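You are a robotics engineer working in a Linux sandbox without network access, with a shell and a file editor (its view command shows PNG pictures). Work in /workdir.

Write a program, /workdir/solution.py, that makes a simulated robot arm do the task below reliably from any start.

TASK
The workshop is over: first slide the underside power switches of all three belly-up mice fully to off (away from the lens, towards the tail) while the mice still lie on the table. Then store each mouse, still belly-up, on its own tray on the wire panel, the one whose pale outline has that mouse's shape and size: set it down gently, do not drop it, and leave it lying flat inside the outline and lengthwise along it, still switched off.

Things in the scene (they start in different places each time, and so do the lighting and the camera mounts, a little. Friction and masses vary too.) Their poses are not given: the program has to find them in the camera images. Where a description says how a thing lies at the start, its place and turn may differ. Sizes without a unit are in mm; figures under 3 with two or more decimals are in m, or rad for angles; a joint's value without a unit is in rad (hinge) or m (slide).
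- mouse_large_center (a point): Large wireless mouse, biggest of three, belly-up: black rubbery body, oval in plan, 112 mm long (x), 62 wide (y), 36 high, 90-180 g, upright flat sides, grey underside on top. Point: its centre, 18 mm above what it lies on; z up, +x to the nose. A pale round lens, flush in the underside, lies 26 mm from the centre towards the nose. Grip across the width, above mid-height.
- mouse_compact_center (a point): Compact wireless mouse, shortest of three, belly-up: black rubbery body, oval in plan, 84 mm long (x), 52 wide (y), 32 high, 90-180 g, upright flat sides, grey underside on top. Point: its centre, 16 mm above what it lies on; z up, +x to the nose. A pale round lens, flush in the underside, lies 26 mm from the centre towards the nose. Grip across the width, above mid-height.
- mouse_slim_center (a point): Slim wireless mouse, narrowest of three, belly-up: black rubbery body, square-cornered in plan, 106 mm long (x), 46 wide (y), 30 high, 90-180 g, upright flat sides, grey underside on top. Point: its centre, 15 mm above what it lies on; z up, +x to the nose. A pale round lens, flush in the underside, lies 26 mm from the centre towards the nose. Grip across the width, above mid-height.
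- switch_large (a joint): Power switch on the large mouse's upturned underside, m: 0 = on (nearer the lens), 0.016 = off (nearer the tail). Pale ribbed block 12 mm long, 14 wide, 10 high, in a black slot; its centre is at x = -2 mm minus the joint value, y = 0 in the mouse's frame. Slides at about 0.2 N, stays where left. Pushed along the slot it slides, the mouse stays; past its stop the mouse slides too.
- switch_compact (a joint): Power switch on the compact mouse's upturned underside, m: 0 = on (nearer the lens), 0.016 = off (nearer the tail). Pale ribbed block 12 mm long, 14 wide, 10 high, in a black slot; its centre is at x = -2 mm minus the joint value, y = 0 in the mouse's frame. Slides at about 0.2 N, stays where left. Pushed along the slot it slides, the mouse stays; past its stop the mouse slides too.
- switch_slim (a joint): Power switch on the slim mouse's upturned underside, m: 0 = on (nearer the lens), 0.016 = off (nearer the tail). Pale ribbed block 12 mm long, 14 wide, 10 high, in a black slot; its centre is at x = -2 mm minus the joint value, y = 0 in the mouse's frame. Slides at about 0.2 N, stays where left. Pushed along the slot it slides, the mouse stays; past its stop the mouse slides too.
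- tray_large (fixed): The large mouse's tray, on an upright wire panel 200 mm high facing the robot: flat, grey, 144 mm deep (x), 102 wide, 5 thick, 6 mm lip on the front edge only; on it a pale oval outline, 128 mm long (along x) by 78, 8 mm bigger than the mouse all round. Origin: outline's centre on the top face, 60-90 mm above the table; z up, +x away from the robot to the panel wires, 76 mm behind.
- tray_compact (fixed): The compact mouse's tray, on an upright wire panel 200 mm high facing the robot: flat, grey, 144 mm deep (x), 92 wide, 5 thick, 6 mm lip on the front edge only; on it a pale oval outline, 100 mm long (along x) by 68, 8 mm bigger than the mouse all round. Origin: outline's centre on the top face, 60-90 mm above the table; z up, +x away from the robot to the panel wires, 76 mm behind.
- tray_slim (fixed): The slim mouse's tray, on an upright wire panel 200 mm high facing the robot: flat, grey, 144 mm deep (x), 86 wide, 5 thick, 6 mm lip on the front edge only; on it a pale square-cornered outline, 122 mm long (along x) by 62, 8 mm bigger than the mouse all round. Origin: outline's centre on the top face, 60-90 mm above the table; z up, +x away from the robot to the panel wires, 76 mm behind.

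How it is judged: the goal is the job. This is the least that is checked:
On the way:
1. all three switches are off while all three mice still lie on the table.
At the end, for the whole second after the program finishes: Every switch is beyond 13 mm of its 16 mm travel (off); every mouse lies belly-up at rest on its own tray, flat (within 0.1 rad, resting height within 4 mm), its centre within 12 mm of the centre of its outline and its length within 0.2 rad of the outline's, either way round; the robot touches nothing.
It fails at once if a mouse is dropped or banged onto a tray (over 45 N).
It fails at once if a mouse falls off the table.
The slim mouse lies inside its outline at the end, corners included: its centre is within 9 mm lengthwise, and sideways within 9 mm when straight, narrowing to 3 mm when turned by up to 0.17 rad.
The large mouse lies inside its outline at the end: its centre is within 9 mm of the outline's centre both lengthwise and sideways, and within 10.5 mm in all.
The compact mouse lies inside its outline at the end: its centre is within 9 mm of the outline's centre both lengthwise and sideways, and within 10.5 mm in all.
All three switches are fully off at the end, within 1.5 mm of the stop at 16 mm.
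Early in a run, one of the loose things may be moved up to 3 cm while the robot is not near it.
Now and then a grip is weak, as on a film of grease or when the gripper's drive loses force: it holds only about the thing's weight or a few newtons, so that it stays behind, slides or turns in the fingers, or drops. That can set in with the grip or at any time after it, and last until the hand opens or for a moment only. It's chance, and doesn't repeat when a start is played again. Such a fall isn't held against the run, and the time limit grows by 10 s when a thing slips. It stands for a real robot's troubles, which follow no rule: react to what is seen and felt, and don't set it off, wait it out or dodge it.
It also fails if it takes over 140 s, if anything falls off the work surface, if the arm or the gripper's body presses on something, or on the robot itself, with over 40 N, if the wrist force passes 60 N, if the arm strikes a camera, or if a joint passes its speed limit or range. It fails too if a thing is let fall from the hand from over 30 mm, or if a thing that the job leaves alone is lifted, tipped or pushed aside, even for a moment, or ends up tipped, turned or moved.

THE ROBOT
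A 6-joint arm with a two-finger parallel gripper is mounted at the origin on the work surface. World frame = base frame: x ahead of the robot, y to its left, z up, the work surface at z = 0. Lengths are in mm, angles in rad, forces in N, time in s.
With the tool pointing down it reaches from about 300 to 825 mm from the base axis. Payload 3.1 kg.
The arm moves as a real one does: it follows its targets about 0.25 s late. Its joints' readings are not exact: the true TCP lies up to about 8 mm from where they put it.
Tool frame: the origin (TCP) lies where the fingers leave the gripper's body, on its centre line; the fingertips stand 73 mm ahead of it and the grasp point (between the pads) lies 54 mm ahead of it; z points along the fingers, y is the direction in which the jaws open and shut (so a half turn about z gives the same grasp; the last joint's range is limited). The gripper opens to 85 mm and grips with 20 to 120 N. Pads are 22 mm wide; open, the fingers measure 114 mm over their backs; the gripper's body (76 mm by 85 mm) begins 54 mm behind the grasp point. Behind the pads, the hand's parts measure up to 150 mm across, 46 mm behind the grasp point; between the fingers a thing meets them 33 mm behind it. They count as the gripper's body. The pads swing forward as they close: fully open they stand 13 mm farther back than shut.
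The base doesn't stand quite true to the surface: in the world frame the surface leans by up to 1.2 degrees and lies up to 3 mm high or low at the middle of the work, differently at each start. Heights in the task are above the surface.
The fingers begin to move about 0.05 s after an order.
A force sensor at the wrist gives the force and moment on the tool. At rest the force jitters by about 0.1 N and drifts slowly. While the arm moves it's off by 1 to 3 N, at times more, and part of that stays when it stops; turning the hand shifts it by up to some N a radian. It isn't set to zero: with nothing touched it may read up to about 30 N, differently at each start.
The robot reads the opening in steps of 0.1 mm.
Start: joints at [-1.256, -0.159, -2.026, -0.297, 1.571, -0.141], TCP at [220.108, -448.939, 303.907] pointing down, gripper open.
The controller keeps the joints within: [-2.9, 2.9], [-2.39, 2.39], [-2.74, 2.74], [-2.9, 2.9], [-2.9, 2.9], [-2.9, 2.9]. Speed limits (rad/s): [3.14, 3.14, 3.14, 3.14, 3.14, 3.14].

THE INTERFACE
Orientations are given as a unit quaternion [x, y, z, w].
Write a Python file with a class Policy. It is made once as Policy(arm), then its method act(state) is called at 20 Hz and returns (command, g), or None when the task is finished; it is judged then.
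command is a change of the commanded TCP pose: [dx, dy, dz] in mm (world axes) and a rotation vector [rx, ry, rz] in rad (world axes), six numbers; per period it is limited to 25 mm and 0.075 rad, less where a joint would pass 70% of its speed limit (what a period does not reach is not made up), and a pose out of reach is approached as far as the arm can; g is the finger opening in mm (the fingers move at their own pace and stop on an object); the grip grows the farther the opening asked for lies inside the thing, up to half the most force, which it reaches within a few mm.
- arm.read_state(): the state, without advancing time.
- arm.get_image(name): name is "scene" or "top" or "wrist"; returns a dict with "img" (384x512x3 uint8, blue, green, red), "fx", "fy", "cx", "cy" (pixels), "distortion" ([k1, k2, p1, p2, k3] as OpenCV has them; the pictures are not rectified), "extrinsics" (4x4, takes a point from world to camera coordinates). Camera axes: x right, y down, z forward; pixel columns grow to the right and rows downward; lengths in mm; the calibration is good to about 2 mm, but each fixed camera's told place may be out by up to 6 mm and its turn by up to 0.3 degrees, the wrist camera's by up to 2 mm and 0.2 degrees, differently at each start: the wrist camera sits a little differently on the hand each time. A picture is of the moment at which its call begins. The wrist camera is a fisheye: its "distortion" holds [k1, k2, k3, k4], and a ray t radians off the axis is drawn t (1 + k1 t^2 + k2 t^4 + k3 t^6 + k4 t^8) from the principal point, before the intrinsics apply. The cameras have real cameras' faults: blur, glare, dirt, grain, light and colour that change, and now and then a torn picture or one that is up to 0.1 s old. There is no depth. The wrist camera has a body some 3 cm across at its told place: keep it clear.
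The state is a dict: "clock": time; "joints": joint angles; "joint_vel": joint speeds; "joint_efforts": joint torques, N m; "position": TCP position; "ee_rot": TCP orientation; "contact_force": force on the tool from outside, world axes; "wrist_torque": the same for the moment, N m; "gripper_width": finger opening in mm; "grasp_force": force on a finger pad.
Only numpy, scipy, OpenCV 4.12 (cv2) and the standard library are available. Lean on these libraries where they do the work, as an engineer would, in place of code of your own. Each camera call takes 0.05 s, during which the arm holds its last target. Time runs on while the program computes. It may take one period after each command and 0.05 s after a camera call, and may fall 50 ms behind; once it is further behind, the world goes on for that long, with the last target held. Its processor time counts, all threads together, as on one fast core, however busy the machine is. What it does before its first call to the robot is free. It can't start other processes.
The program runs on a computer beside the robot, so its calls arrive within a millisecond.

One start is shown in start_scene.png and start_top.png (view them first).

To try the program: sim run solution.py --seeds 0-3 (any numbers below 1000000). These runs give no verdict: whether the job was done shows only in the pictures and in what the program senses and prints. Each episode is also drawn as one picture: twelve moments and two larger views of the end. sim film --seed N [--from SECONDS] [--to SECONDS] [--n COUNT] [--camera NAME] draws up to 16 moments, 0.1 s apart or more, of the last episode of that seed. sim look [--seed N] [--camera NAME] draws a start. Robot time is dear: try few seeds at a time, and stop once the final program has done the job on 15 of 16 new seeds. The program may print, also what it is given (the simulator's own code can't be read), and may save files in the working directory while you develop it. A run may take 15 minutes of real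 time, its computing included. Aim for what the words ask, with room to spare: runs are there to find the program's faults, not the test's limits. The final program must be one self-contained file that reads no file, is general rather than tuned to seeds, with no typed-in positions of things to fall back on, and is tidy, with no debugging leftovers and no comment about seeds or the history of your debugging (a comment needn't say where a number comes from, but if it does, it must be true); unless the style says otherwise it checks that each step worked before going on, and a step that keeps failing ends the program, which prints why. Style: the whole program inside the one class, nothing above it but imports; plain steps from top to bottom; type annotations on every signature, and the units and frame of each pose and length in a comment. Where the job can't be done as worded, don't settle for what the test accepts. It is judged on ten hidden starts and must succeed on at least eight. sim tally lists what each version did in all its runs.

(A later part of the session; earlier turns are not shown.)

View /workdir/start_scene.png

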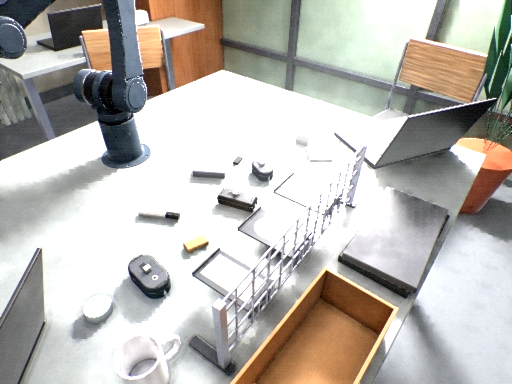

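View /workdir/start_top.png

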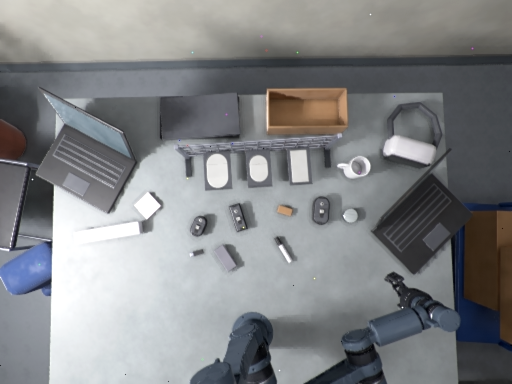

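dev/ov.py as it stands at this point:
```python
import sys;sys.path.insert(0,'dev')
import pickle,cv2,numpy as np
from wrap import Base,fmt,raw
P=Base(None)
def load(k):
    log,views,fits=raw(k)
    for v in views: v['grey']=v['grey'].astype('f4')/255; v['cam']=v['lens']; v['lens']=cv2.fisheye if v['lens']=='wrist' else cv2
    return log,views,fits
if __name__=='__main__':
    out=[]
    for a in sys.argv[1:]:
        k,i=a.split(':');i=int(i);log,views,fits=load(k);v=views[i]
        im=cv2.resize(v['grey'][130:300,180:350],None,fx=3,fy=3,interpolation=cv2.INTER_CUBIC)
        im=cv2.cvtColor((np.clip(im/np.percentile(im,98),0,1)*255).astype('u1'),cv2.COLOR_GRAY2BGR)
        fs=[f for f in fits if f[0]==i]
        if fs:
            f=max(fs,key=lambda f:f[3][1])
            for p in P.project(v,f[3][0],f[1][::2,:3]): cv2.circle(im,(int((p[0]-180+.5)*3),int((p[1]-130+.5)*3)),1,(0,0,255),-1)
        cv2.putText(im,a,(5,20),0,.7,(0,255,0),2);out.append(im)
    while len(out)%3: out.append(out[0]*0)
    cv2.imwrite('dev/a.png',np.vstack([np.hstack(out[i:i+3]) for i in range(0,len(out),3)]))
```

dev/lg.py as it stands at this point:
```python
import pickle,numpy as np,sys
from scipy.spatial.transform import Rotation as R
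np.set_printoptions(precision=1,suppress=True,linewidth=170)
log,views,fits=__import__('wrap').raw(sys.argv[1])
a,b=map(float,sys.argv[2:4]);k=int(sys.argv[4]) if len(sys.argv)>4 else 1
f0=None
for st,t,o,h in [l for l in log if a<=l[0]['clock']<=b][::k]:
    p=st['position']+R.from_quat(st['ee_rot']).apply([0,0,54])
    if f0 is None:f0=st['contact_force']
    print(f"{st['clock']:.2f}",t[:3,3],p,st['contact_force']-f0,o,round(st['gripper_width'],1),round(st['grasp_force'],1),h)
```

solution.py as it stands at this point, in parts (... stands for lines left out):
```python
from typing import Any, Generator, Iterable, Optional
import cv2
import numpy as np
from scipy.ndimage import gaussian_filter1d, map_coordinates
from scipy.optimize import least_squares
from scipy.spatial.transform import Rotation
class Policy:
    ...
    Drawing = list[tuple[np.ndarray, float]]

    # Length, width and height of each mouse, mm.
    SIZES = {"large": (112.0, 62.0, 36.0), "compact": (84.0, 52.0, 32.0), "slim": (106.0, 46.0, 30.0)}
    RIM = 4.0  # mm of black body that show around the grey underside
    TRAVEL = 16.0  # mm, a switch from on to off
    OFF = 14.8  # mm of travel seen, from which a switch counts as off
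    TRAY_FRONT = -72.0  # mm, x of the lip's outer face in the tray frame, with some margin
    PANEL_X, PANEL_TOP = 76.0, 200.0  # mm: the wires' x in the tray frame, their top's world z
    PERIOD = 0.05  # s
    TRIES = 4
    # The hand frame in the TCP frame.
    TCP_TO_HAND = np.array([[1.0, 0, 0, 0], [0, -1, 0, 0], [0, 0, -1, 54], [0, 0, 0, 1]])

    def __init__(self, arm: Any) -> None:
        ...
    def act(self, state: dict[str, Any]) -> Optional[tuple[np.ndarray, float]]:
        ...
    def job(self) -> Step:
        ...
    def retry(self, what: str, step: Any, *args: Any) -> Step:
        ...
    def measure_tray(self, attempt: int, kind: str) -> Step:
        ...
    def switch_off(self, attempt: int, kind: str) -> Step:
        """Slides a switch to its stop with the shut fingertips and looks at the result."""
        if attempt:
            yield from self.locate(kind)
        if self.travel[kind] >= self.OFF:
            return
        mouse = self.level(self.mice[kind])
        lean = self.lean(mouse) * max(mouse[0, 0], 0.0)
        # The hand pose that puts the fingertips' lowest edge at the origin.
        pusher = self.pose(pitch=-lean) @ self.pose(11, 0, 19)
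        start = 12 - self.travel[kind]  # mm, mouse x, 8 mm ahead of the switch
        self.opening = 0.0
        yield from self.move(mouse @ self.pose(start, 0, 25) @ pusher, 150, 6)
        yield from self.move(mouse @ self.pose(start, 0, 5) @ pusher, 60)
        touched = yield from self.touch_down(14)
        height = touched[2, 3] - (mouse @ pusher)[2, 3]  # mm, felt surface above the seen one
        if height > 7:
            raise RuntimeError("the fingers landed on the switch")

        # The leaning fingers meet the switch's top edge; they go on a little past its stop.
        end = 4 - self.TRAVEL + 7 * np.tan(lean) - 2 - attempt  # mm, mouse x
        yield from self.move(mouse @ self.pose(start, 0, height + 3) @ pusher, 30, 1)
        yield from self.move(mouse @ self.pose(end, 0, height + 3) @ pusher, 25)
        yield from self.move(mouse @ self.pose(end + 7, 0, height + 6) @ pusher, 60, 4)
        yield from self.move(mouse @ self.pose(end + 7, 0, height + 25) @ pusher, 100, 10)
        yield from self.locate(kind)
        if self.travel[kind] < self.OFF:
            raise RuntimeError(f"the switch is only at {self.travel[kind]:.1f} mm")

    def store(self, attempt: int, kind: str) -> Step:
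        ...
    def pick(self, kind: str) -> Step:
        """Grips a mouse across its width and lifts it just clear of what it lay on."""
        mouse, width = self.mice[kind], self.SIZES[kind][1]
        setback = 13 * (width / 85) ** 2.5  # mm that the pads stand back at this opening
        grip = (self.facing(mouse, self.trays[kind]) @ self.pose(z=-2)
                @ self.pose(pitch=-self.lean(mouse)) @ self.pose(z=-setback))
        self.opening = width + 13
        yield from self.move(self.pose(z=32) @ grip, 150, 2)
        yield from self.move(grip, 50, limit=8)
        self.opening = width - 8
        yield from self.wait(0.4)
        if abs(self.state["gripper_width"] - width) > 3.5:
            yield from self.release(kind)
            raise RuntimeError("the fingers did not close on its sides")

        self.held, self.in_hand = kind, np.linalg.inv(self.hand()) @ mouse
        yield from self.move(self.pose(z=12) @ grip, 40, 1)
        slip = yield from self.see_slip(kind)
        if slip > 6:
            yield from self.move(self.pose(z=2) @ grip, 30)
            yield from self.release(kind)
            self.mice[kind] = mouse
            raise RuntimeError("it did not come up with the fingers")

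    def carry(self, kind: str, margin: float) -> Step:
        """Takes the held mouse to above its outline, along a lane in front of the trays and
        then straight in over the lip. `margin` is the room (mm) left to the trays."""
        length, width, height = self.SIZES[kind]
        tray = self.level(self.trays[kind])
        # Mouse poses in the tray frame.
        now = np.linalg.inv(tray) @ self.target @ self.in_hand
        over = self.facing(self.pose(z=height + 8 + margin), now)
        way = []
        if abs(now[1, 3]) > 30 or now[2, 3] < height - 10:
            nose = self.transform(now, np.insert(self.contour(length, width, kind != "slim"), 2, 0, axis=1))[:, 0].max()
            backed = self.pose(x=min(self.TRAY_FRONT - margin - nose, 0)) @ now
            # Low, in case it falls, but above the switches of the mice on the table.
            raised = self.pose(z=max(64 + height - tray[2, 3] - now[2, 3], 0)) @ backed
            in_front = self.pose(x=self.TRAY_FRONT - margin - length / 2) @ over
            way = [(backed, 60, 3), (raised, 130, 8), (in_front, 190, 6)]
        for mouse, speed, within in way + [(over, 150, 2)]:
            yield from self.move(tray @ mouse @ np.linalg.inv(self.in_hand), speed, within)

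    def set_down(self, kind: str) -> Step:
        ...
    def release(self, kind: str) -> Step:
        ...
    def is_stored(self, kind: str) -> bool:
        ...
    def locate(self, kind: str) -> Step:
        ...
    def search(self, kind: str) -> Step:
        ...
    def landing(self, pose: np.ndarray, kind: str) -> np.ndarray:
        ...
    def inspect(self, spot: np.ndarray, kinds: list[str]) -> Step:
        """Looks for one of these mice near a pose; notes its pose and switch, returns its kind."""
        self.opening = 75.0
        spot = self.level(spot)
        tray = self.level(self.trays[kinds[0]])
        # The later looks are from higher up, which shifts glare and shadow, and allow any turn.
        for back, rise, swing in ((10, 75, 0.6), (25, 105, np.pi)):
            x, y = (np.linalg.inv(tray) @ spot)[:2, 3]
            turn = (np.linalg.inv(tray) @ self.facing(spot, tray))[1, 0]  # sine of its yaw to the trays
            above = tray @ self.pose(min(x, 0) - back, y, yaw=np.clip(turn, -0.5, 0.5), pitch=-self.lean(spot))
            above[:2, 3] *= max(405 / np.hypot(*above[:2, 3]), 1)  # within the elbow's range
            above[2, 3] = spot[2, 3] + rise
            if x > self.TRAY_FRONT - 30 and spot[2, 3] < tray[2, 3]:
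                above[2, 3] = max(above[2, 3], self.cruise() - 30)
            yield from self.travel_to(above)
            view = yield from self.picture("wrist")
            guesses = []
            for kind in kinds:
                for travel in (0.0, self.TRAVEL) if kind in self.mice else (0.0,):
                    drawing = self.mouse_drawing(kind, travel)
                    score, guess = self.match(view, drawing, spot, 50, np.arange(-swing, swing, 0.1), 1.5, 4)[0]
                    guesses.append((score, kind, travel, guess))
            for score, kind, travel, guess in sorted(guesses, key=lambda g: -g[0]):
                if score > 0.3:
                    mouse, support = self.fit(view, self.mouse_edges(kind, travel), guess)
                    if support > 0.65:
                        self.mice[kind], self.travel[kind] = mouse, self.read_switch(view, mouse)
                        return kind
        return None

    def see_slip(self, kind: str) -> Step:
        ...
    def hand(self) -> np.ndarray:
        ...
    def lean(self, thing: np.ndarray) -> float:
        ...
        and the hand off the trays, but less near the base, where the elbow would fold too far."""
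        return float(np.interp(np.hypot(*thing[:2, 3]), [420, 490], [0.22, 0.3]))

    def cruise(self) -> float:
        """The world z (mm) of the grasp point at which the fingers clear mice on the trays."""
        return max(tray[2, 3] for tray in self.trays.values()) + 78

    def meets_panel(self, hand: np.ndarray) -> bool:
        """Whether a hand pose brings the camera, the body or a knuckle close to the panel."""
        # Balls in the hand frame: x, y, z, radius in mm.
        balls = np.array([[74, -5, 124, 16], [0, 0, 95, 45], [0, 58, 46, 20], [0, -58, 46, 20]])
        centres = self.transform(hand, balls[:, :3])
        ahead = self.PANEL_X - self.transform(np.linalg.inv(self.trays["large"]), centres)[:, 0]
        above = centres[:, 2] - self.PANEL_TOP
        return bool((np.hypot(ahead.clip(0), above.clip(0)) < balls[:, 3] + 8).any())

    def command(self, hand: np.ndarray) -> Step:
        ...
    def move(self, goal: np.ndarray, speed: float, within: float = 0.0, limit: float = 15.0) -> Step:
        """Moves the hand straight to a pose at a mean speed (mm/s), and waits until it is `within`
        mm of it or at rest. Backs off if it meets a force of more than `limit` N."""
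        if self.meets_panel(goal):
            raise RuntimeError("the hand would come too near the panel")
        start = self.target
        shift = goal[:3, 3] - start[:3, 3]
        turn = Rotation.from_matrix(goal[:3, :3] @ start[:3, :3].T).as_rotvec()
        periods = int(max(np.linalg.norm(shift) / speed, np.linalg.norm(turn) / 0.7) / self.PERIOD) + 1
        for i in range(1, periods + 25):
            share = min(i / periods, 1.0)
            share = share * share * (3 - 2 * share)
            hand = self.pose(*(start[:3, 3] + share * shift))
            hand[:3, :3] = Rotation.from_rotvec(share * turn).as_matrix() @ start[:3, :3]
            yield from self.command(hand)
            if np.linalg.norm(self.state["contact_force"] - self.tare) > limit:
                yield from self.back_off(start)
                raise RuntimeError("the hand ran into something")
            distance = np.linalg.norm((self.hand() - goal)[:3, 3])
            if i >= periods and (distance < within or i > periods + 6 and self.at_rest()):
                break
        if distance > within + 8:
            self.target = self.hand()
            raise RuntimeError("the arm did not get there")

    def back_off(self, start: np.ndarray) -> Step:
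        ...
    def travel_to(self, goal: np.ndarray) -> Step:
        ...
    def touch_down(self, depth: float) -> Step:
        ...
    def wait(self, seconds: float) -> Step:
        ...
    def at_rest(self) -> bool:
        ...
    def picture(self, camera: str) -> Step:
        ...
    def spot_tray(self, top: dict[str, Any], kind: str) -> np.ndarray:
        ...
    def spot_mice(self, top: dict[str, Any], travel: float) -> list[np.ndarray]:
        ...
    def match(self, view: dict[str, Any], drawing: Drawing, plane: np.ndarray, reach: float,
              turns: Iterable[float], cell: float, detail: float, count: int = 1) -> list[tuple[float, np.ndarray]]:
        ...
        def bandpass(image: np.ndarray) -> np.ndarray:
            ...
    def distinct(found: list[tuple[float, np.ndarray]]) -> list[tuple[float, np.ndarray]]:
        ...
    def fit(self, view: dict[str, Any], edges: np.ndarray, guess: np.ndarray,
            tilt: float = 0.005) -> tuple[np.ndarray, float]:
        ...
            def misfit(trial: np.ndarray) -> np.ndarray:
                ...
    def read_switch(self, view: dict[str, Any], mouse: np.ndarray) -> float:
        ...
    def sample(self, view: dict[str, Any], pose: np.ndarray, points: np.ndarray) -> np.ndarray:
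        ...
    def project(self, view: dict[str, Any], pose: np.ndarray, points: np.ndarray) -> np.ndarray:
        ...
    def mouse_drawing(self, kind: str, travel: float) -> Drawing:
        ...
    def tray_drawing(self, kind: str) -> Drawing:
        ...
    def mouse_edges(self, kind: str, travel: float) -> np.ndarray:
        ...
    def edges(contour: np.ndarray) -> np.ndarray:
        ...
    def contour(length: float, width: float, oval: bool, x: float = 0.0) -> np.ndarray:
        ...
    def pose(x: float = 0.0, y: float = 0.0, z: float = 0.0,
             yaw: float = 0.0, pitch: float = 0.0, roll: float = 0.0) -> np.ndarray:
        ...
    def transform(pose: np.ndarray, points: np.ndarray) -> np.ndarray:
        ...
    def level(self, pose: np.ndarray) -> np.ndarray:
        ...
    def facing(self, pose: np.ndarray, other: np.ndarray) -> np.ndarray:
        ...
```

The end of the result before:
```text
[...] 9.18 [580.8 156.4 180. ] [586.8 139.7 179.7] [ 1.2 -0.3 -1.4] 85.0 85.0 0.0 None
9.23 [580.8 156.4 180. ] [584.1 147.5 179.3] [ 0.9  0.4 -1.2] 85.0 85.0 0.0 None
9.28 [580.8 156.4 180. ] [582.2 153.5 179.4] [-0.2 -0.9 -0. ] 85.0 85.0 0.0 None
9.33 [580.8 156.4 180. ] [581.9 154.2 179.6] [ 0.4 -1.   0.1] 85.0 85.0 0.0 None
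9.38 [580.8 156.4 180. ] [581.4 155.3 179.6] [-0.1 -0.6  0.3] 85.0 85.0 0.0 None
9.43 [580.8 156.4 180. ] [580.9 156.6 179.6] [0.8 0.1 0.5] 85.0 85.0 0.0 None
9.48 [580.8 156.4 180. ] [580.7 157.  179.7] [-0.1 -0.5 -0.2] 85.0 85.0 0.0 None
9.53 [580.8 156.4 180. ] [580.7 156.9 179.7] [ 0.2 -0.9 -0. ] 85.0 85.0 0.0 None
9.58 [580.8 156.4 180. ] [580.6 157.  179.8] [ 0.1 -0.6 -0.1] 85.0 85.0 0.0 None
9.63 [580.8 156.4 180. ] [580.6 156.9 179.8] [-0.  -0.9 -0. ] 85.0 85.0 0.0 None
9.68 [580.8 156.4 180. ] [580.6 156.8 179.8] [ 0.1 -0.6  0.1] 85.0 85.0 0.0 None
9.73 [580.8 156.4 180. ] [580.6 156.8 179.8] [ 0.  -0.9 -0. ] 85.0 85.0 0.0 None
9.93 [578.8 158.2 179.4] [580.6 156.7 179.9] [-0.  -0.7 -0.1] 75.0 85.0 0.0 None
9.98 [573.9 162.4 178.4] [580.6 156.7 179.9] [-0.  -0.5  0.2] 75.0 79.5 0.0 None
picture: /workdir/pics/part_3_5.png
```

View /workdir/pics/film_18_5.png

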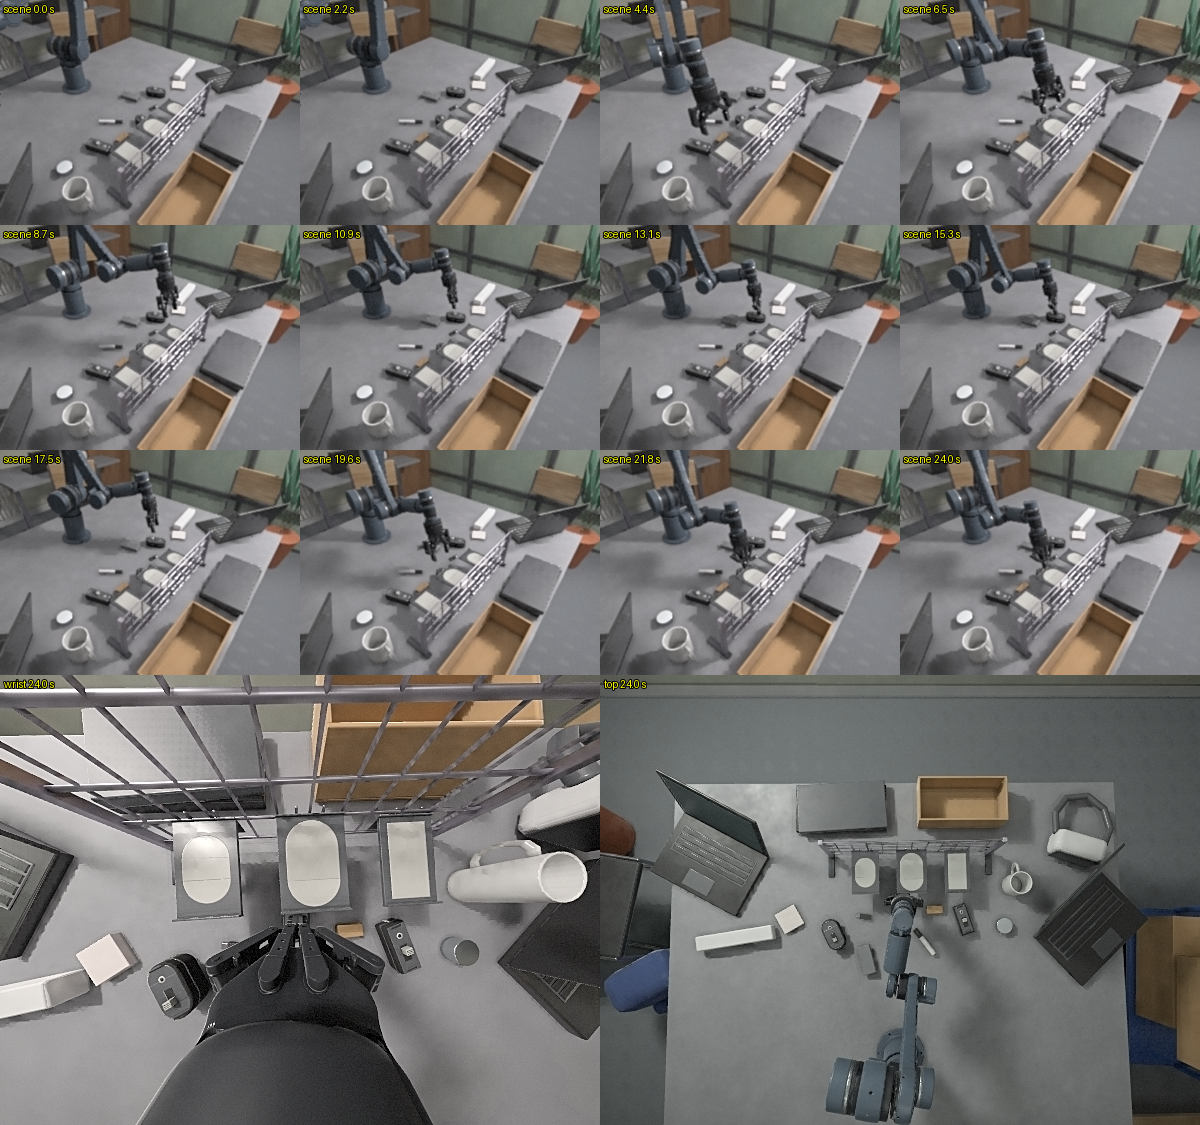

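```bash
cd /workdir; cat > dev/sp.py <<'E'
import sys;sys.path.insert(0,'dev')
from ov import *
rows=[]
for k in (0,1,2,4,5,6):
    log=raw(k)[0];t=np.array([l[0]['clock'] for l in log]);p=np.array([l[0]['position'] for l in log]);F=np.array([l[0]['contact_force'] for l in log])
    v=np.linalg.norm(np.gradient(p,t,axis=0),axis=1)
    from scipy.ndimage import median_filter
    d=np.linalg.norm(F-median_filter(F,(3,1)),axis=1); e=np.linalg.norm(F-median_filter(F,(41,1)),axis=1)
    rows.append(np.c_[v,d,e])
r=np.vstack(rows)
for a,b in ((0,5),(5,15),(15,40),(40,80),(80,150),(150,250),(250,600)):
    x=r[(r[:,0]>=a)&(r[:,0]<b)];print(a,b,len(x),np.sort(x[:,1])[-5:].round(1),np.percentile(x[:,2],[50,99]).round(1))
log,views,fits=load(3);out=[]
for f in fits[:3]:
    U,W=np.meshgrid(np.arange(90,-90,-1/3),np.arange(70,-70,-1/3),indexing='ij')
    im=P.sample(views[f[0]],f[3][0],np.stack([U,W,U*0+3],-1));im=cv2.cvtColor((im*255).astype('u1'),cv2.COLOR_GRAY2BGR);im[::30,::6]=(0,0,255);im[::6,::30]=(0,0,255);out.append(im)
a=cv2.imread('dev/a.png');b=np.hstack(out);cv2.imwrite('dev/b.png',np.vstack([a,np.pad(b,((0,0),(0,a.shape[1]-b.shape[1]),(0,0)))]))
E
python3 dev/ov.py 3:5 3:6 3:7; python3 dev/sp.py
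```

View /workdir/dev/b.png

```text
0 5 2085 [2.7 2.9 3.3 3.5 3.9] [ 0.3 11.2]
5 15 1868 [3.5 5.3 5.8 6.6 8.4] [0.3 6.7]
15 40 1528 [1.5 1.5 1.5 2.  3.9] [0.6 1.5]
40 80 1168 [2.3 2.8 3.  4.3 4.3] [0.8 2.2]
80 150 1054 [4.6 4.7 5.  5.9 8.9] [1.1 2.9]
150 250 662 [ 5.8  7.2 13.  13.7 15.1] [1.4 5.3]
250 600 603 [3.7 3.9 4.  4.5 9.1] [1.7 3.9]
```

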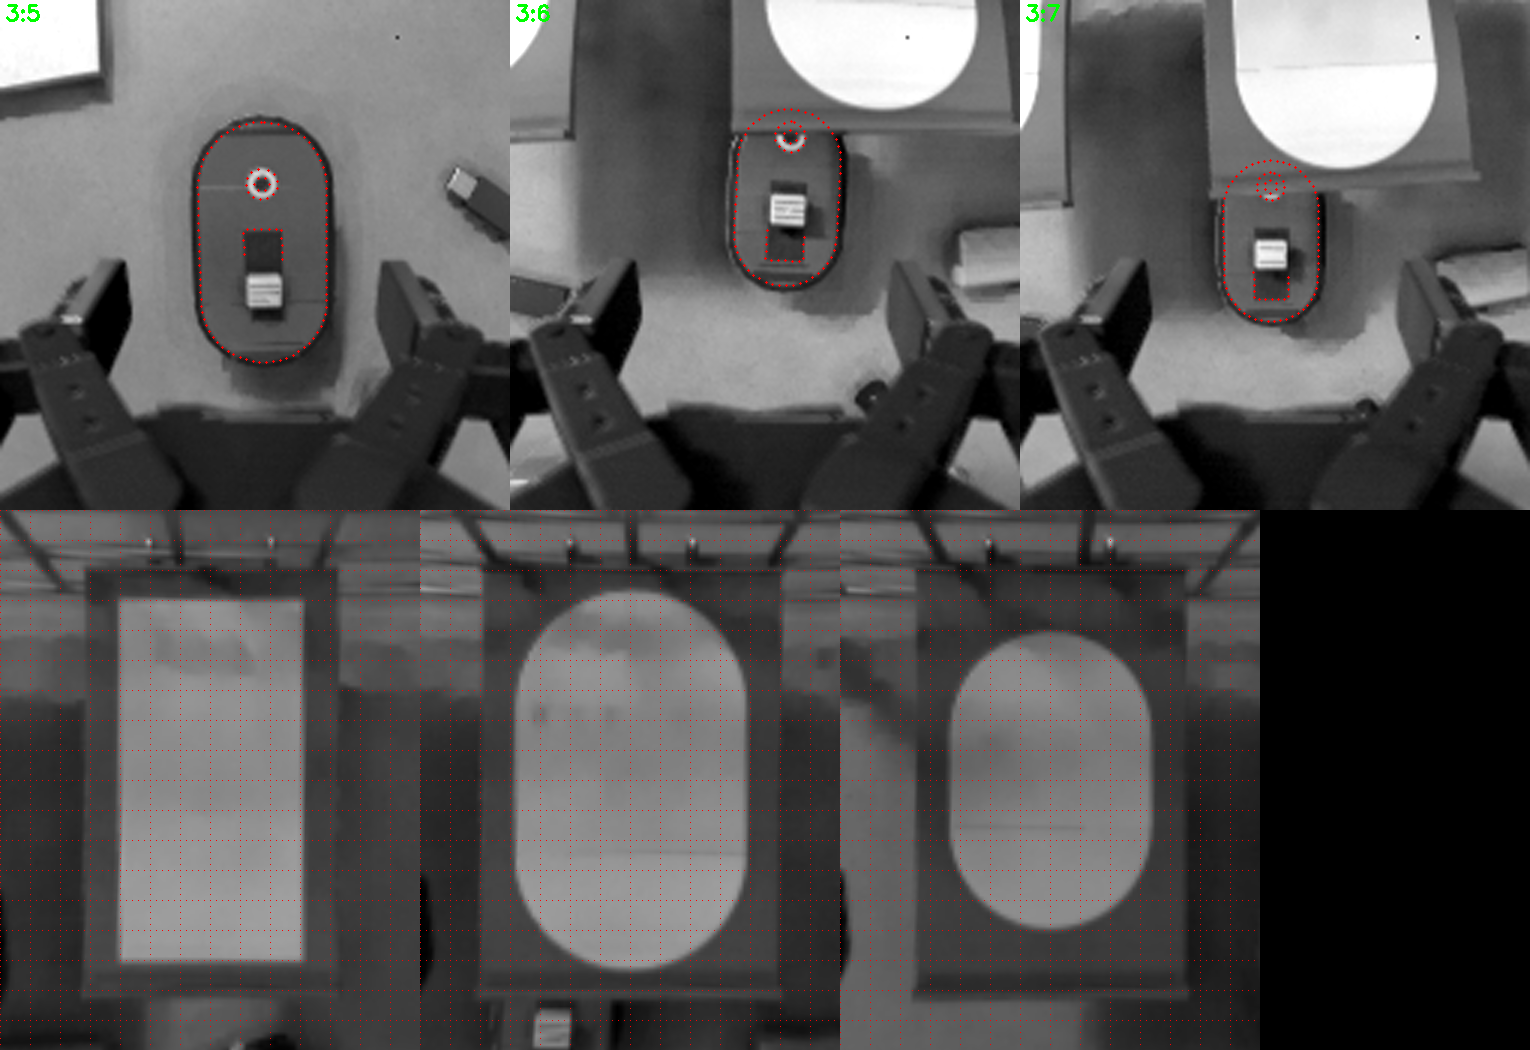

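```bash
cd /workdir; cat > dev/ed.py <<'E'
s=open('/workdir/solution.py').read()
def between(a,b,new):
    global s
    i=s.index(a); j=s.index(b,i); s=s[:i]+new+s[j:]
def rep(a,b):
    global s
    assert s.count(a)==1,a
    s=s.replace(a,b)
def save(): open('/workdir/solution.py','w').write(s)
E
python3 - <<'E'
exec(open('dev/ed.py').read())
rep("TRAY_FRONT = -72.0  # mm, x of the lip's outer face in the tray frame, with some margin","TRAY_FRONT = -73.0  # mm, x of the lip's outer face in the tray frame")
between("        mouse = self.level(self.mice[kind])\n        lean","        self.opening = 0.0",'''        lean = self.lean(self.mice[kind]) * max(self.mice[kind][0, 0], 0.0)
        # The hand pose that puts the fingertips' lowest edge at the origin.
        pusher = self.pose(pitch=-lean) @ self.pose(11, 0, 19)
        start = 11 - self.travel[kind]  # mm, mouse x, 7 mm ahead of the switch
        yield from self.make_room(kind, self.pose(x=start) @ pusher, 0.0)
        mouse = self.level(self.mice[kind])
''')
between("    def pick(","        yield from self.move(self.pose(z=12) @ grip, 40, 1)",'''    def make_room(self, kind: str, hand: np.ndarray, opening: float) -> Step:
        """If a tray overhangs the mouse so that the hand can't take this pose (mouse frame) at this
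        opening (mm), slides the mouse out along the table, held by the end that sticks out."""
        mouse, (length, width, _) = self.mice[kind], self.SIZES[kind]
        shortfall = self.overreach(mouse @ hand, opening)
        if shortfall <= 0 or mouse[2, 3] > 75:
            return
        grips = [mouse @ self.grip(kind, x) for x in np.arange(0, 15 - length / 2, -3.0)]
        roomy = [grip for grip in grips if self.overreach(grip, width + 13) <= 0]
        if not roomy:
            raise RuntimeError("it lies too far under a tray")
        yield from self.close_on(kind, roomy[0])
        outwards = -self.level(self.trays[kind])[:2, 0] * (shortfall + 4)  # mm, world x and y
        self.mice[kind] = self.pose(*outwards) @ mouse
        try:
            yield from self.move(self.pose(*outwards, 0.5) @ self.target, 20, limit=25)
        finally:
            self.opening = width + 13
        yield from self.release(kind)
        yield from self.locate(kind)
        if self.overreach(self.mice[kind] @ hand, opening) > 0:
            raise RuntimeError("it did not come out from under the tray")

    def grip(self, kind: str, x: float = 0.0) -> np.ndarray:
        """The hand pose, in the mouse frame, that grips the upper part of its sides `x` mm from
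        the middle towards the panel."""
        mouse = self.mice[kind]
        setback = 13 * (self.SIZES[kind][1] / 85) ** 2.5  # mm that the pads stand back at this opening
        return (np.linalg.inv(mouse) @ self.facing(mouse, self.trays[kind])
                @ self.pose(x, 0, -2, pitch=-self.lean(mouse)) @ self.pose(z=-setback))

    def close_on(self, kind: str, grip: np.ndarray) -> Step:
        """Lowers the fingers to either side of a mouse, to the hand pose `grip`, and closes them."""
        width = self.SIZES[kind][1]
        self.opening = width + 13
        yield from self.move(self.pose(z=30) @ grip, 120, 2)
        yield from self.move(grip, 40, limit=7)
        self.opening = width - 8
        yield from self.wait(0.4)
        if abs(self.state["gripper_width"] - width) > 3.5:
            yield from self.release(kind)
            raise RuntimeError("the fingers did not close on its sides")

    def pick(self, kind: str) -> Step:
        """Grips a mouse across its width and lifts it just clear of what it lay on."""
        yield from self.make_room(kind, self.grip(kind), self.SIZES[kind][1] + 13)
        mouse = self.mice[kind]
        grip = mouse @ self.grip(kind)
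        yield from self.close_on(kind, grip)
        self.held, self.in_hand = kind, np.linalg.inv(self.hand()) @ mouse
''')
rep("""            backed = self.pose(x=min(self.TRAY_FRONT - margin - nose, 0)) @ now
""","""            backed = self.pose(x=min(self.TRAY_FRONT - margin / 2 - nose, 0)) @ now
""")
rep("""            raised = self.pose(z=max(64 + height - tray[2, 3] - now[2, 3], 0)) @ backed
""","""            rise = max(64 + height - tray[2, 3] - now[2, 3], 0)
            raised = self.pose(min(self.TRAY_FRONT - margin - nose, 0), 0, rise) @ now
""")
rep("[(backed, 60, 3),","[(backed, 60, 2),")
rep("((10, 75, 0.6), (25, 105, np.pi))","((10, 75, 0.6), (45, 105, np.pi))")
rep("""            if x > self.TRAY_FRONT - 30 and spot[2, 3] < tray[2, 3]:
                above[2, 3] = max(above[2, 3], self.cruise() - 30)
""","""            while self.overreach(above, self.opening) > 0:
                above[2, 3] += 10
""")
rep("""                    mouse, support = self.fit(view, self.mouse_edges(kind, travel), guess)
""","""                    edges = self.mouse_edges(kind, travel)
                    if guess[2, 3] < 75:  # on the table, where a tray may hide a part of it
                        ahead = self.transform(np.linalg.inv(tray) @ guess, edges[:, :3])[:, 0]
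                        edges = edges[ahead < max(self.TRAY_FRONT - 5, np.median(ahead))]
                    mouse, support = self.fit(view, edges, guess)
""")
rep("    def meets_panel(",'''    def overreach(self, hand: np.ndarray, opening: float) -> float:
        """How far (mm) a hand pose at this opening (mm) must move away from the panel so that no
        part of the hand is at or under a tray; negative if there is room."""
        # The hand's front left edge, from the fingertip up to the body, hand frame, mm.
        pad, knuckle = opening / 2, 62 + 13 * opening / 85
        edge = np.array([[11, pad + 10, -19], [13, pad + 15, 5], [20, pad + 15, 17], [15, knuckle, 46]])
        edge = np.vstack([np.linspace(a, b, 6) for a, b in zip(edge, edge[1:])] + [[38, 0, 54], [27, 30, 54]])
        points = self.transform(hand, np.vstack([edge, edge * [1, -1, 1]]))
        worst = -np.inf
        for kind, tray in self.trays.items():
            x, y, z = self.transform(np.linalg.inv(tray), points).T
            near = (np.abs(y) < self.SIZES[kind][1] / 2 + 28) & (z < 12)
            worst = max(worst, np.max(x[near] - self.TRAY_FRONT + 5, initial=-np.inf))
        return float(worst)

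    def meets_panel(''')
rep("""            yield from self.command(hand)
            if np.linalg.norm(self.state["contact_force"] - self.tare) > limit:
""","""            before = self.state["position"]
            yield from self.command(hand)
            # The force reading errs the more, the faster the arm moves.
            slack = 0.07 * np.linalg.norm(self.state["position"] - before) / self.PERIOD  # N
            if np.linalg.norm(self.state["contact_force"] - self.tare) > limit + slack:
""")
rep("""        try:
            yield from self.move(self.pose(*outwards, 0.5) @ self.target, 20, limit=25)
        finally:
            self.opening = width + 13
""","""        yield from self.move(self.pose(*outwards, 0.5) @ self.target, 20, limit=25)
""")
save()
E
time sim run dev/wrap.py --seeds 5,7,8,9
```

```text
seed 5: ran (87.22 s, 3.77 s of it while the program computed)
  peaks (forces smoothed over 0.04 s; joint_speed as a share of its limit): {'wrist_N': 12.9, 'joint_speed': 0.47}
  printed:
    record 8
    All three mice are switched off and stored.
    t=86 l:(-0.1,0.2,34.8|0.001,0.003,-0.000) sw 15.9 c:(-0.0,0.1,31.0|-0.002,0.001,-0.000) sw 16.2 s:(-0.0,0.1,28.6|0.004,0.003,-0.006) sw 16.0
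seed 7: ran (89.37 s, 2.87 s of it while the program computed)
  peaks (forces smoothed over 0.04 s; joint_speed as a share of its limit): {'wrist_N': 13.38, 'joint_speed': 0.42}
  printed:
    record 7
    60.5 s, storing the large mouse: it did not come up with the fingers
    All three mice are switched off and stored.
    t=88 c:(-0.0,0.0,31.1|-0.001,0.003,0.000) sw 16.2 s:(1.0,-0.4,27.8|0.003,-0.001,-0.002) sw 16.5 l:(-0.1,-0.0,35.7|-0.005,0.001,0.001) sw 15.7
seed 8: ran (83.73 s, 3.08 s of it while the program computed)
  peaks (forces smoothed over 0.04 s; joint_speed as a share of its limit): {'wrist_N': 13.55, 'joint_speed': 0.57}
  printed:
    record 10
    All three mice are switched off and stored.
    t=82 c:(1.1,-0.3,31.7|-0.005,0.000,0.002) sw 16.0 l:(0.0,0.1,35.6|-0.002,0.007,0.001) sw 15.5 s:(0.3,-0.1,29.7|0.002,-0.005,0.002) sw 15.5
seed 9: ran (95.17 s, 3.38 s of it while the program computed)
  peaks (forces smoothed over 0.04 s; joint_speed as a share of its limit): {'wrist_N': 9.58, 'joint_speed': 0.42}
  printed:
    record 9
    58.2 s, storing the large mouse: it did not come up with the fingers
    65.2 s, storing the large mouse: it did not come up with the fingers
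    All three mice are switched off and stored.
    t=94 c:(0.5,0.1,31.5|-0.001,0.001,0.000) sw 15.7 l:(1.0,0.6,36.3|0.003,0.003,0.000) sw 15.7 s:(1.2,-0.3,27.8|-0.001,-0.002,-0.000) sw 16.5
seed 5 drawn, picture: /workdir/pics/film_22_5.png
seed 7 drawn, picture: /workdir/pics/film_22_7.png
seed 8 drawn, picture: /workdir/pics/film_22_8.png
seed 9 drawn, picture: /workdir/pics/film_22_9.png
4 run

real	3m51.737s
user	0m0.062s
sys	0m0.014s
```

```bash
cd /workdir; awk '$1>19 && $1<36' dev/runs/8.txt; echo; awk '$1>54 && $1<70' dev/runs/7.txt; echo;  awk '$1>52 && $1<72' dev/runs/9.txt; python3 dev/lg.py 7 56.5 60 3;  python3 dev/lg.py 9 54.5 57.5 3; python3 dev/lg.py 9 61.5 64.5 3; grep -h slip dev/runs/*.txt | awk '{printf "%s ",$3}'
```

```text
21.0   fit v6 [0.45, 0.32] (520.6,-10.8,28.8|-0.051,0.000,0.000) sup 0.97  
21.0   switch 2.9
21.0 switching the compact mouse off
27.3   fit v7 [0.53, 0.3] (504.0,-14.1,28.6|-0.070,0.002,0.000) sup 0.98  
27.3   switch 3.0
30.3   touch after 5.8
33.9   fit v8 [0.32, 0.66] (503.1,-14.4,28.9|-0.061,-0.000,0.000) sup 0.98  
33.9   switch 15.5

54.6   fit v14 [0.55, 0.75] (416.7,-181.7,32.1|0.118,0.000,0.002) sup 0.96  
54.6   switch 16.0
58.4   fit v15 [] (416.5,-182.5,33.4|0.121,-0.007,0.003) sup 0.98 inhand (-2.7,-0.5,-2.6|0.003,0.253,0.004)
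58.4   slip 10.7
61.6   fit v16 [0.56, 0.77] (416.9,-181.3,32.3|0.122,-0.000,0.002) sup 0.92  
61.6   switch 15.7
65.4   fit v17 [] (417.1,-181.9,44.6|0.119,-0.023,0.006) sup 0.98 inhand (0.8,-0.5,8.1|-0.004,0.237,0.003)
65.4   slip 2.5
69.1   fit v18 [] (592.5,-22.2,150.5|0.051,0.010,0.002) sup 0.98 inhand (1.0,-0.6,8.2|-0.004,0.247,0.005)
69.1   slip 0.6

52.3   fit v14 [0.38, 0.66] (479.7,47.2,35.3|-0.001,0.000,0.001) sup 0.97  
52.3   switch 15.9
56.1   fit v15 [] (480.2,45.0,36.6|-0.013,0.058,0.002) sup 0.70 inhand (-2.1,-1.7,-2.3|-0.012,0.349,-0.002)
56.1   fit v15 [0.2] (480.1,44.9,35.4|-0.003,0.012,0.001) sup 0.75 inhand (-2.5,-1.9,-3.5|-0.001,0.303,0.001)
56.1   fit v15 [0.41] (480.1,44.8,35.4|-0.001,0.013,0.001) sup 0.75 inhand (-2.5,-1.9,-3.5|0.001,0.304,0.001)
56.1   fit v15 [0.31] (480.2,44.8,35.5|-0.001,0.022,0.001) sup 0.76 inhand (-2.4,-1.9,-3.4|0.001,0.312,0.001)
56.1   fit v15 [0.29] (480.1,44.8,35.4|-0.001,0.010,0.001) sup 0.75 inhand (-2.5,-1.9,-3.5|0.001,0.300,0.001)
56.1   slip 12.2
59.3   fit v16 [0.38, 0.66] (479.9,45.0,34.5|-0.004,0.003,0.001) sup 0.97  
59.3   switch 15.9
63.1   fit v17 [] (480.2,43.2,35.5|-0.003,0.018,0.002) sup 0.81 inhand (-2.3,-1.9,-2.8|0.001,0.306,0.002)
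63.1   slip 11.0
66.3   fit v18 [0.37, 0.67] (480.2,43.4,35.4|-0.003,0.000,0.001) sup 0.98  
66.3   switch 15.8
70.3   fit v19 [] (480.4,42.1,46.6|-0.006,0.020,0.001) sup 0.80 inhand (0.7,-2.0,6.9|-0.005,0.310,-0.001)
70.3   fit v19 [0.43] (480.4,42.1,46.6|-0.006,0.021,0.001) sup 0.80 inhand (0.7,-2.0,7.0|-0.005,0.312,-0.001)
70.3   slip 1.4
56.52 [ 418.2 -181.5   24.4] [ 418.2 -181.5   27.1] [0. 0. 0.] 75.0 75.0 0.0 None
56.67 [ 418.2 -181.5   24.4] [ 418.2 -181.5   25.3] [0.4 0.2 0. ] 75.0 75.0 0.0 None
56.82 [ 418.2 -181.5   24.4] [ 418.2 -181.5   24.7] [0.5 0.2 0.3] 75.0 75.0 0.0 None
56.97 [ 418.2 -181.5   24.4] [ 418.2 -181.5   24.5] [0.5 0.4 0.3] 75.0 75.0 0.0 None
57.12 [ 418.2 -181.5   24.4] [ 418.2 -181.4   24.4] [-4.   0.1  3.7] 54.0 62.1 2.4 None
57.27 [ 418.2 -181.5   24.4] [ 418.5 -182.1   25. ] [-1.   0.7  3.7] 54.0 60.6 65.2 None
57.42 [ 418.2 -181.5   25.3] [ 418.5 -182.1   25. ] [-1.3  0.8  4.2] 54.0 60.6 65.3 large
57.57 [ 418.2 -181.5   33.3] [ 418.5 -182.1   25. ] [ 1.3 -0.1  1.6] 54.0 60.6 64.9 large
57.72 [ 418.2 -181.5   36.4] [ 419.  -182.1   28.9] [ 0.9  0.9 -2.1] 54.0 60.6 65.0 large
57.87 [ 418.2 -181.5   36.4] [ 419.  -182.2   33.9] [ 0.7  0.1 -1.4] 54.0 60.6 65.0 large
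58.02 [ 418.2 -181.5   36.4] [ 418.5 -181.9   35.6] [ 0.4  0.3 -1.7] 54.0 60.6 65.0 large
58.17 [ 418.2 -181.5   36.4] [ 418.3 -181.7   36.1] [ 0.2  0.2 -1.5] 54.0 60.6 65.5 large
58.32 [ 418.2 -181.5   36.4] [ 418.4 -181.8   36.5] [ 0.   0.3 -0.1] 54.0 61.7 7.7 large
58.62 [ 418.3 -181.7   34.6] [ 418.4 -181.8   36.6] [ 0.5 -0.2  0.6] 54.0 61.6 11.0 large
58.77 [ 418.2 -181.6   28.4] [ 418.4 -181.8   36.2] [ 0.8 -0.5  1.7] 54.0 61.6 11.4 large
58.92 [ 418.2 -181.5   26.4] [ 417.6 -181.5   31.7] [ 0.7 -1.2  0.8] 54.0 61.6 14.6 large
59.07 [ 418.2 -181.5   26.4] [ 416.2 -181.5   27.3] [ 0.9 -1.   1.4] 54.0 61.7 11.4 large
59.22 [ 418.2 -181.5   26.4] [ 415.8 -181.6   25.6] [-0.1 -1.   1.2] 54.0 61.7 11.0 large
59.37 [ 418.2 -181.5   26.4] [ 416.7 -181.2   25.4] [-0.3 -0.5  0.5] 54.0 61.7 11.0 large
59.52 [ 418.2 -181.5   26.4] [ 417.2 -180.9   25.5] [-0.1 -0.2 -0.6] 54.0 61.7 10.9 large
59.67 [ 418.2 -181.5   26.4] [ 418.1 -180.5   26. ] [0.1 0.7 0.6] 75.0 74.0 0.0 None
59.82 [ 418.2 -181.5   26.4] [ 419.  -178.6   26.1] [0.7 1.2 0.1] 75.0 75.0 0.0 None
59.97 [ 418.2 -181.5   27.7] [ 418.9 -178.7   26. ] [ 0.2 -0.   0.1] 75.0 75.0 0.0 None
54.53 [481.4  47.2  27.7] [481.5  46.3  28.1] [0. 0. 0.] 75.0 75.0 0.0 None
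54.68 [481.4  47.2  27.7] [481.5  46.4  27.7] [-0.2  0.1  0.1] 75.0 75.0 0.0 None
54.83 [481.4  47.2  27.7] [481.5  46.4  27.6] [-0.1 -0.   0.1] 54.0 69.2 0.0 None
54.98 [481.4  47.2  27.7] [481.9  46.7  28.3] [-1.2  0.6  2.9] 54.0 60.6 65.1 None
55.13 [481.4  47.2  27.7] [481.8  46.7  28.1] [ 0.1 -0.2 -1.6] 54.0 61.3 33.8 None
55.28 [481.4  47.2  33.7] [481.7  46.7  27.9] [0.2 0.  0.1] 54.0 61.7 9.9 large
55.43 [481.4  47.2  39.7] [481.8  46.6  29.5] [-0.2 -0.1 -1. ] 54.0 61.7 8.8 large
55.58 [481.4  47.2  39.7] [482.8  46.7  35.9] [-0.1  0.1 -0.6] 54.0 61.7 6.6 large
55.73 [481.4  47.2  39.7] [482.1  46.7  38.4] [ 0.4  0.6 -0.9] 54.0 61.6 9.7 large
55.88 [481.4  47.2  39.7] [481.7  46.7  39.2] [ 0.3 -0.1 -1.1] 54.0 61.6 9.7 large
56.03 [481.4  47.2  39.7] [481.6  46.7  39.4] [ 0.5 -0.2 -0.9] 54.0 61.6 9.7 large
56.41 [481.5  46.8  37.5] [481.4  46.7  39.5] [ 0.4 -0.2 -0.7] 54.0 61.6 9.8 large
56.56 [481.4  47.1  31.6] [481.5  46.6  39.3] [0.1 0.1 1.5] 54.0 61.6 10.0 large
56.71 [481.4  47.2  29.7] [480.3  46.6  34.8] [0.5 0.2 0.7] 54.0 61.6 13.0 large
56.86 [481.4  47.2  29.7] [479.7  46.6  30.8] [-0.5  0.4  0.8] 54.0 61.7 10.0 large
57.01 [481.4  47.2  29.7] [480.4  46.6  29.8] [-0.7  0.6  0.9] 54.0 61.7 9.8 large
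57.16 [481.4  47.2  29.7] [480.8  46.6  29.5] [-0.8  0.6  0.8] 54.0 61.7 9.8 large
57.31 [481.4  47.2  29.7] [481.1  46.4  29.5] [-0.3 -0.   0.1] 75.0 67.5 0.0 None
57.46 [481.4  47.2  29.7] [481.2  46.6  29.5] [-0.1 -0.1  0.3] 75.0 75.0 0.0 None
61.52 [481.6  45.   26.9] [481.6  45.2  27.8] [0. 0. 0.] 75.0 75.0 0.0 None
61.67 [481.6  45.   26.9] [481.6  45.2  27.3] [-0.1  0.1  0. ] 75.0 75.0 0.0 None
61.82 [481.6  45.   26.9] [481.6  45.2  27.1] [ 0.  -0.   0.1] 54.0 75.0 0.0 None
61.97 [481.6  45.   26.9] [482.   45.8  27.7] [-2.9 -0.7  8.5] 54.0 60.6 65.8 None
62.12 [481.6  45.   26.9] [482.   45.7  27.7] [1.  0.3 0.6] 54.0 60.6 65.0 None
62.27 [481.6  45.   29.2] [481.8  45.7  27.3] [-0.   0.2 -0.3] 54.0 61.9 4.2 large
62.42 [481.6  45.   36.5] [481.4  45.7  27.1] [-0.4  0.1 -1.2] 54.0 61.9 3.5 large
62.57 [481.6  45.   38.9] [483.   45.7  32.9] [-0.   0.5 -0.2] 54.0 61.9 2.8 large
62.72 [481.6  45.   38.9] [482.4  45.8  36.9] [ 0.   0.7 -0.6] 54.0 61.9 3.8 large
62.87 [481.6  45.   38.9] [482.   45.6  38.4] [-0.2  0.7 -0.5] 54.0 61.9 3.8 large
63.02 [481.6  45.   38.9] [481.7  45.3  38.8] [-0.1  0.7 -0.5] 54.0 61.9 3.8 large
63.32 [481.6  45.1  38.3] [481.6  45.1  38.9] [ 0.2  0.7 -0.5] 54.0 61.9 3.8 large
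63.47 [481.6  45.1  32.8] [481.6  45.1  38.9] [ 0.   0.7 -0.3] 54.0 61.9 3.8 large
63.62 [481.6  45.   28.9] [480.8  45.1  35.9] [-0.   0.9  0.9] 54.0 61.9 4.7 large
63.77 [481.6  45.   28.9] [479.6  45.   30.8] [-0.3  0.6  0.2] 54.0 61.9 4.3 large
63.92 [481.6  45.   28.9] [480.4  45.   29.3] [-0.2  0.7  0.3] 54.0 61.9 3.8 large
64.07 [481.6  45.   28.9] [481.   45.   28.9] [-0.4  0.9  0.4] 54.0 61.9 3.8 large
64.22 [481.6  45.   28.9] [481.2  45.   28.8] [-0.6  0.8  0.2] 54.0 61.9 3.7 large
64.37 [481.6  45.   28.9] [481.4  44.9  28.9] [-0.3  0.2  0.2] 75.0 74.0 0.0 None
2.2 0.6 1.8 0.6 2.5 0.7 2.9 0.3 1.8 0.4 1.7 0.3 2.8 4.8 2.9 0.3 2.9 0.6 2.3 1.8 1.7 0.9 2.8 0.7 1.0 0.5 10.7 2.5 0.6 2.0 1.3 3.6 0.3 1.6 0.3 2.9 0.4 2.6 0.9 12.2 11.0 1.4 0.9 2.3 0.3
```

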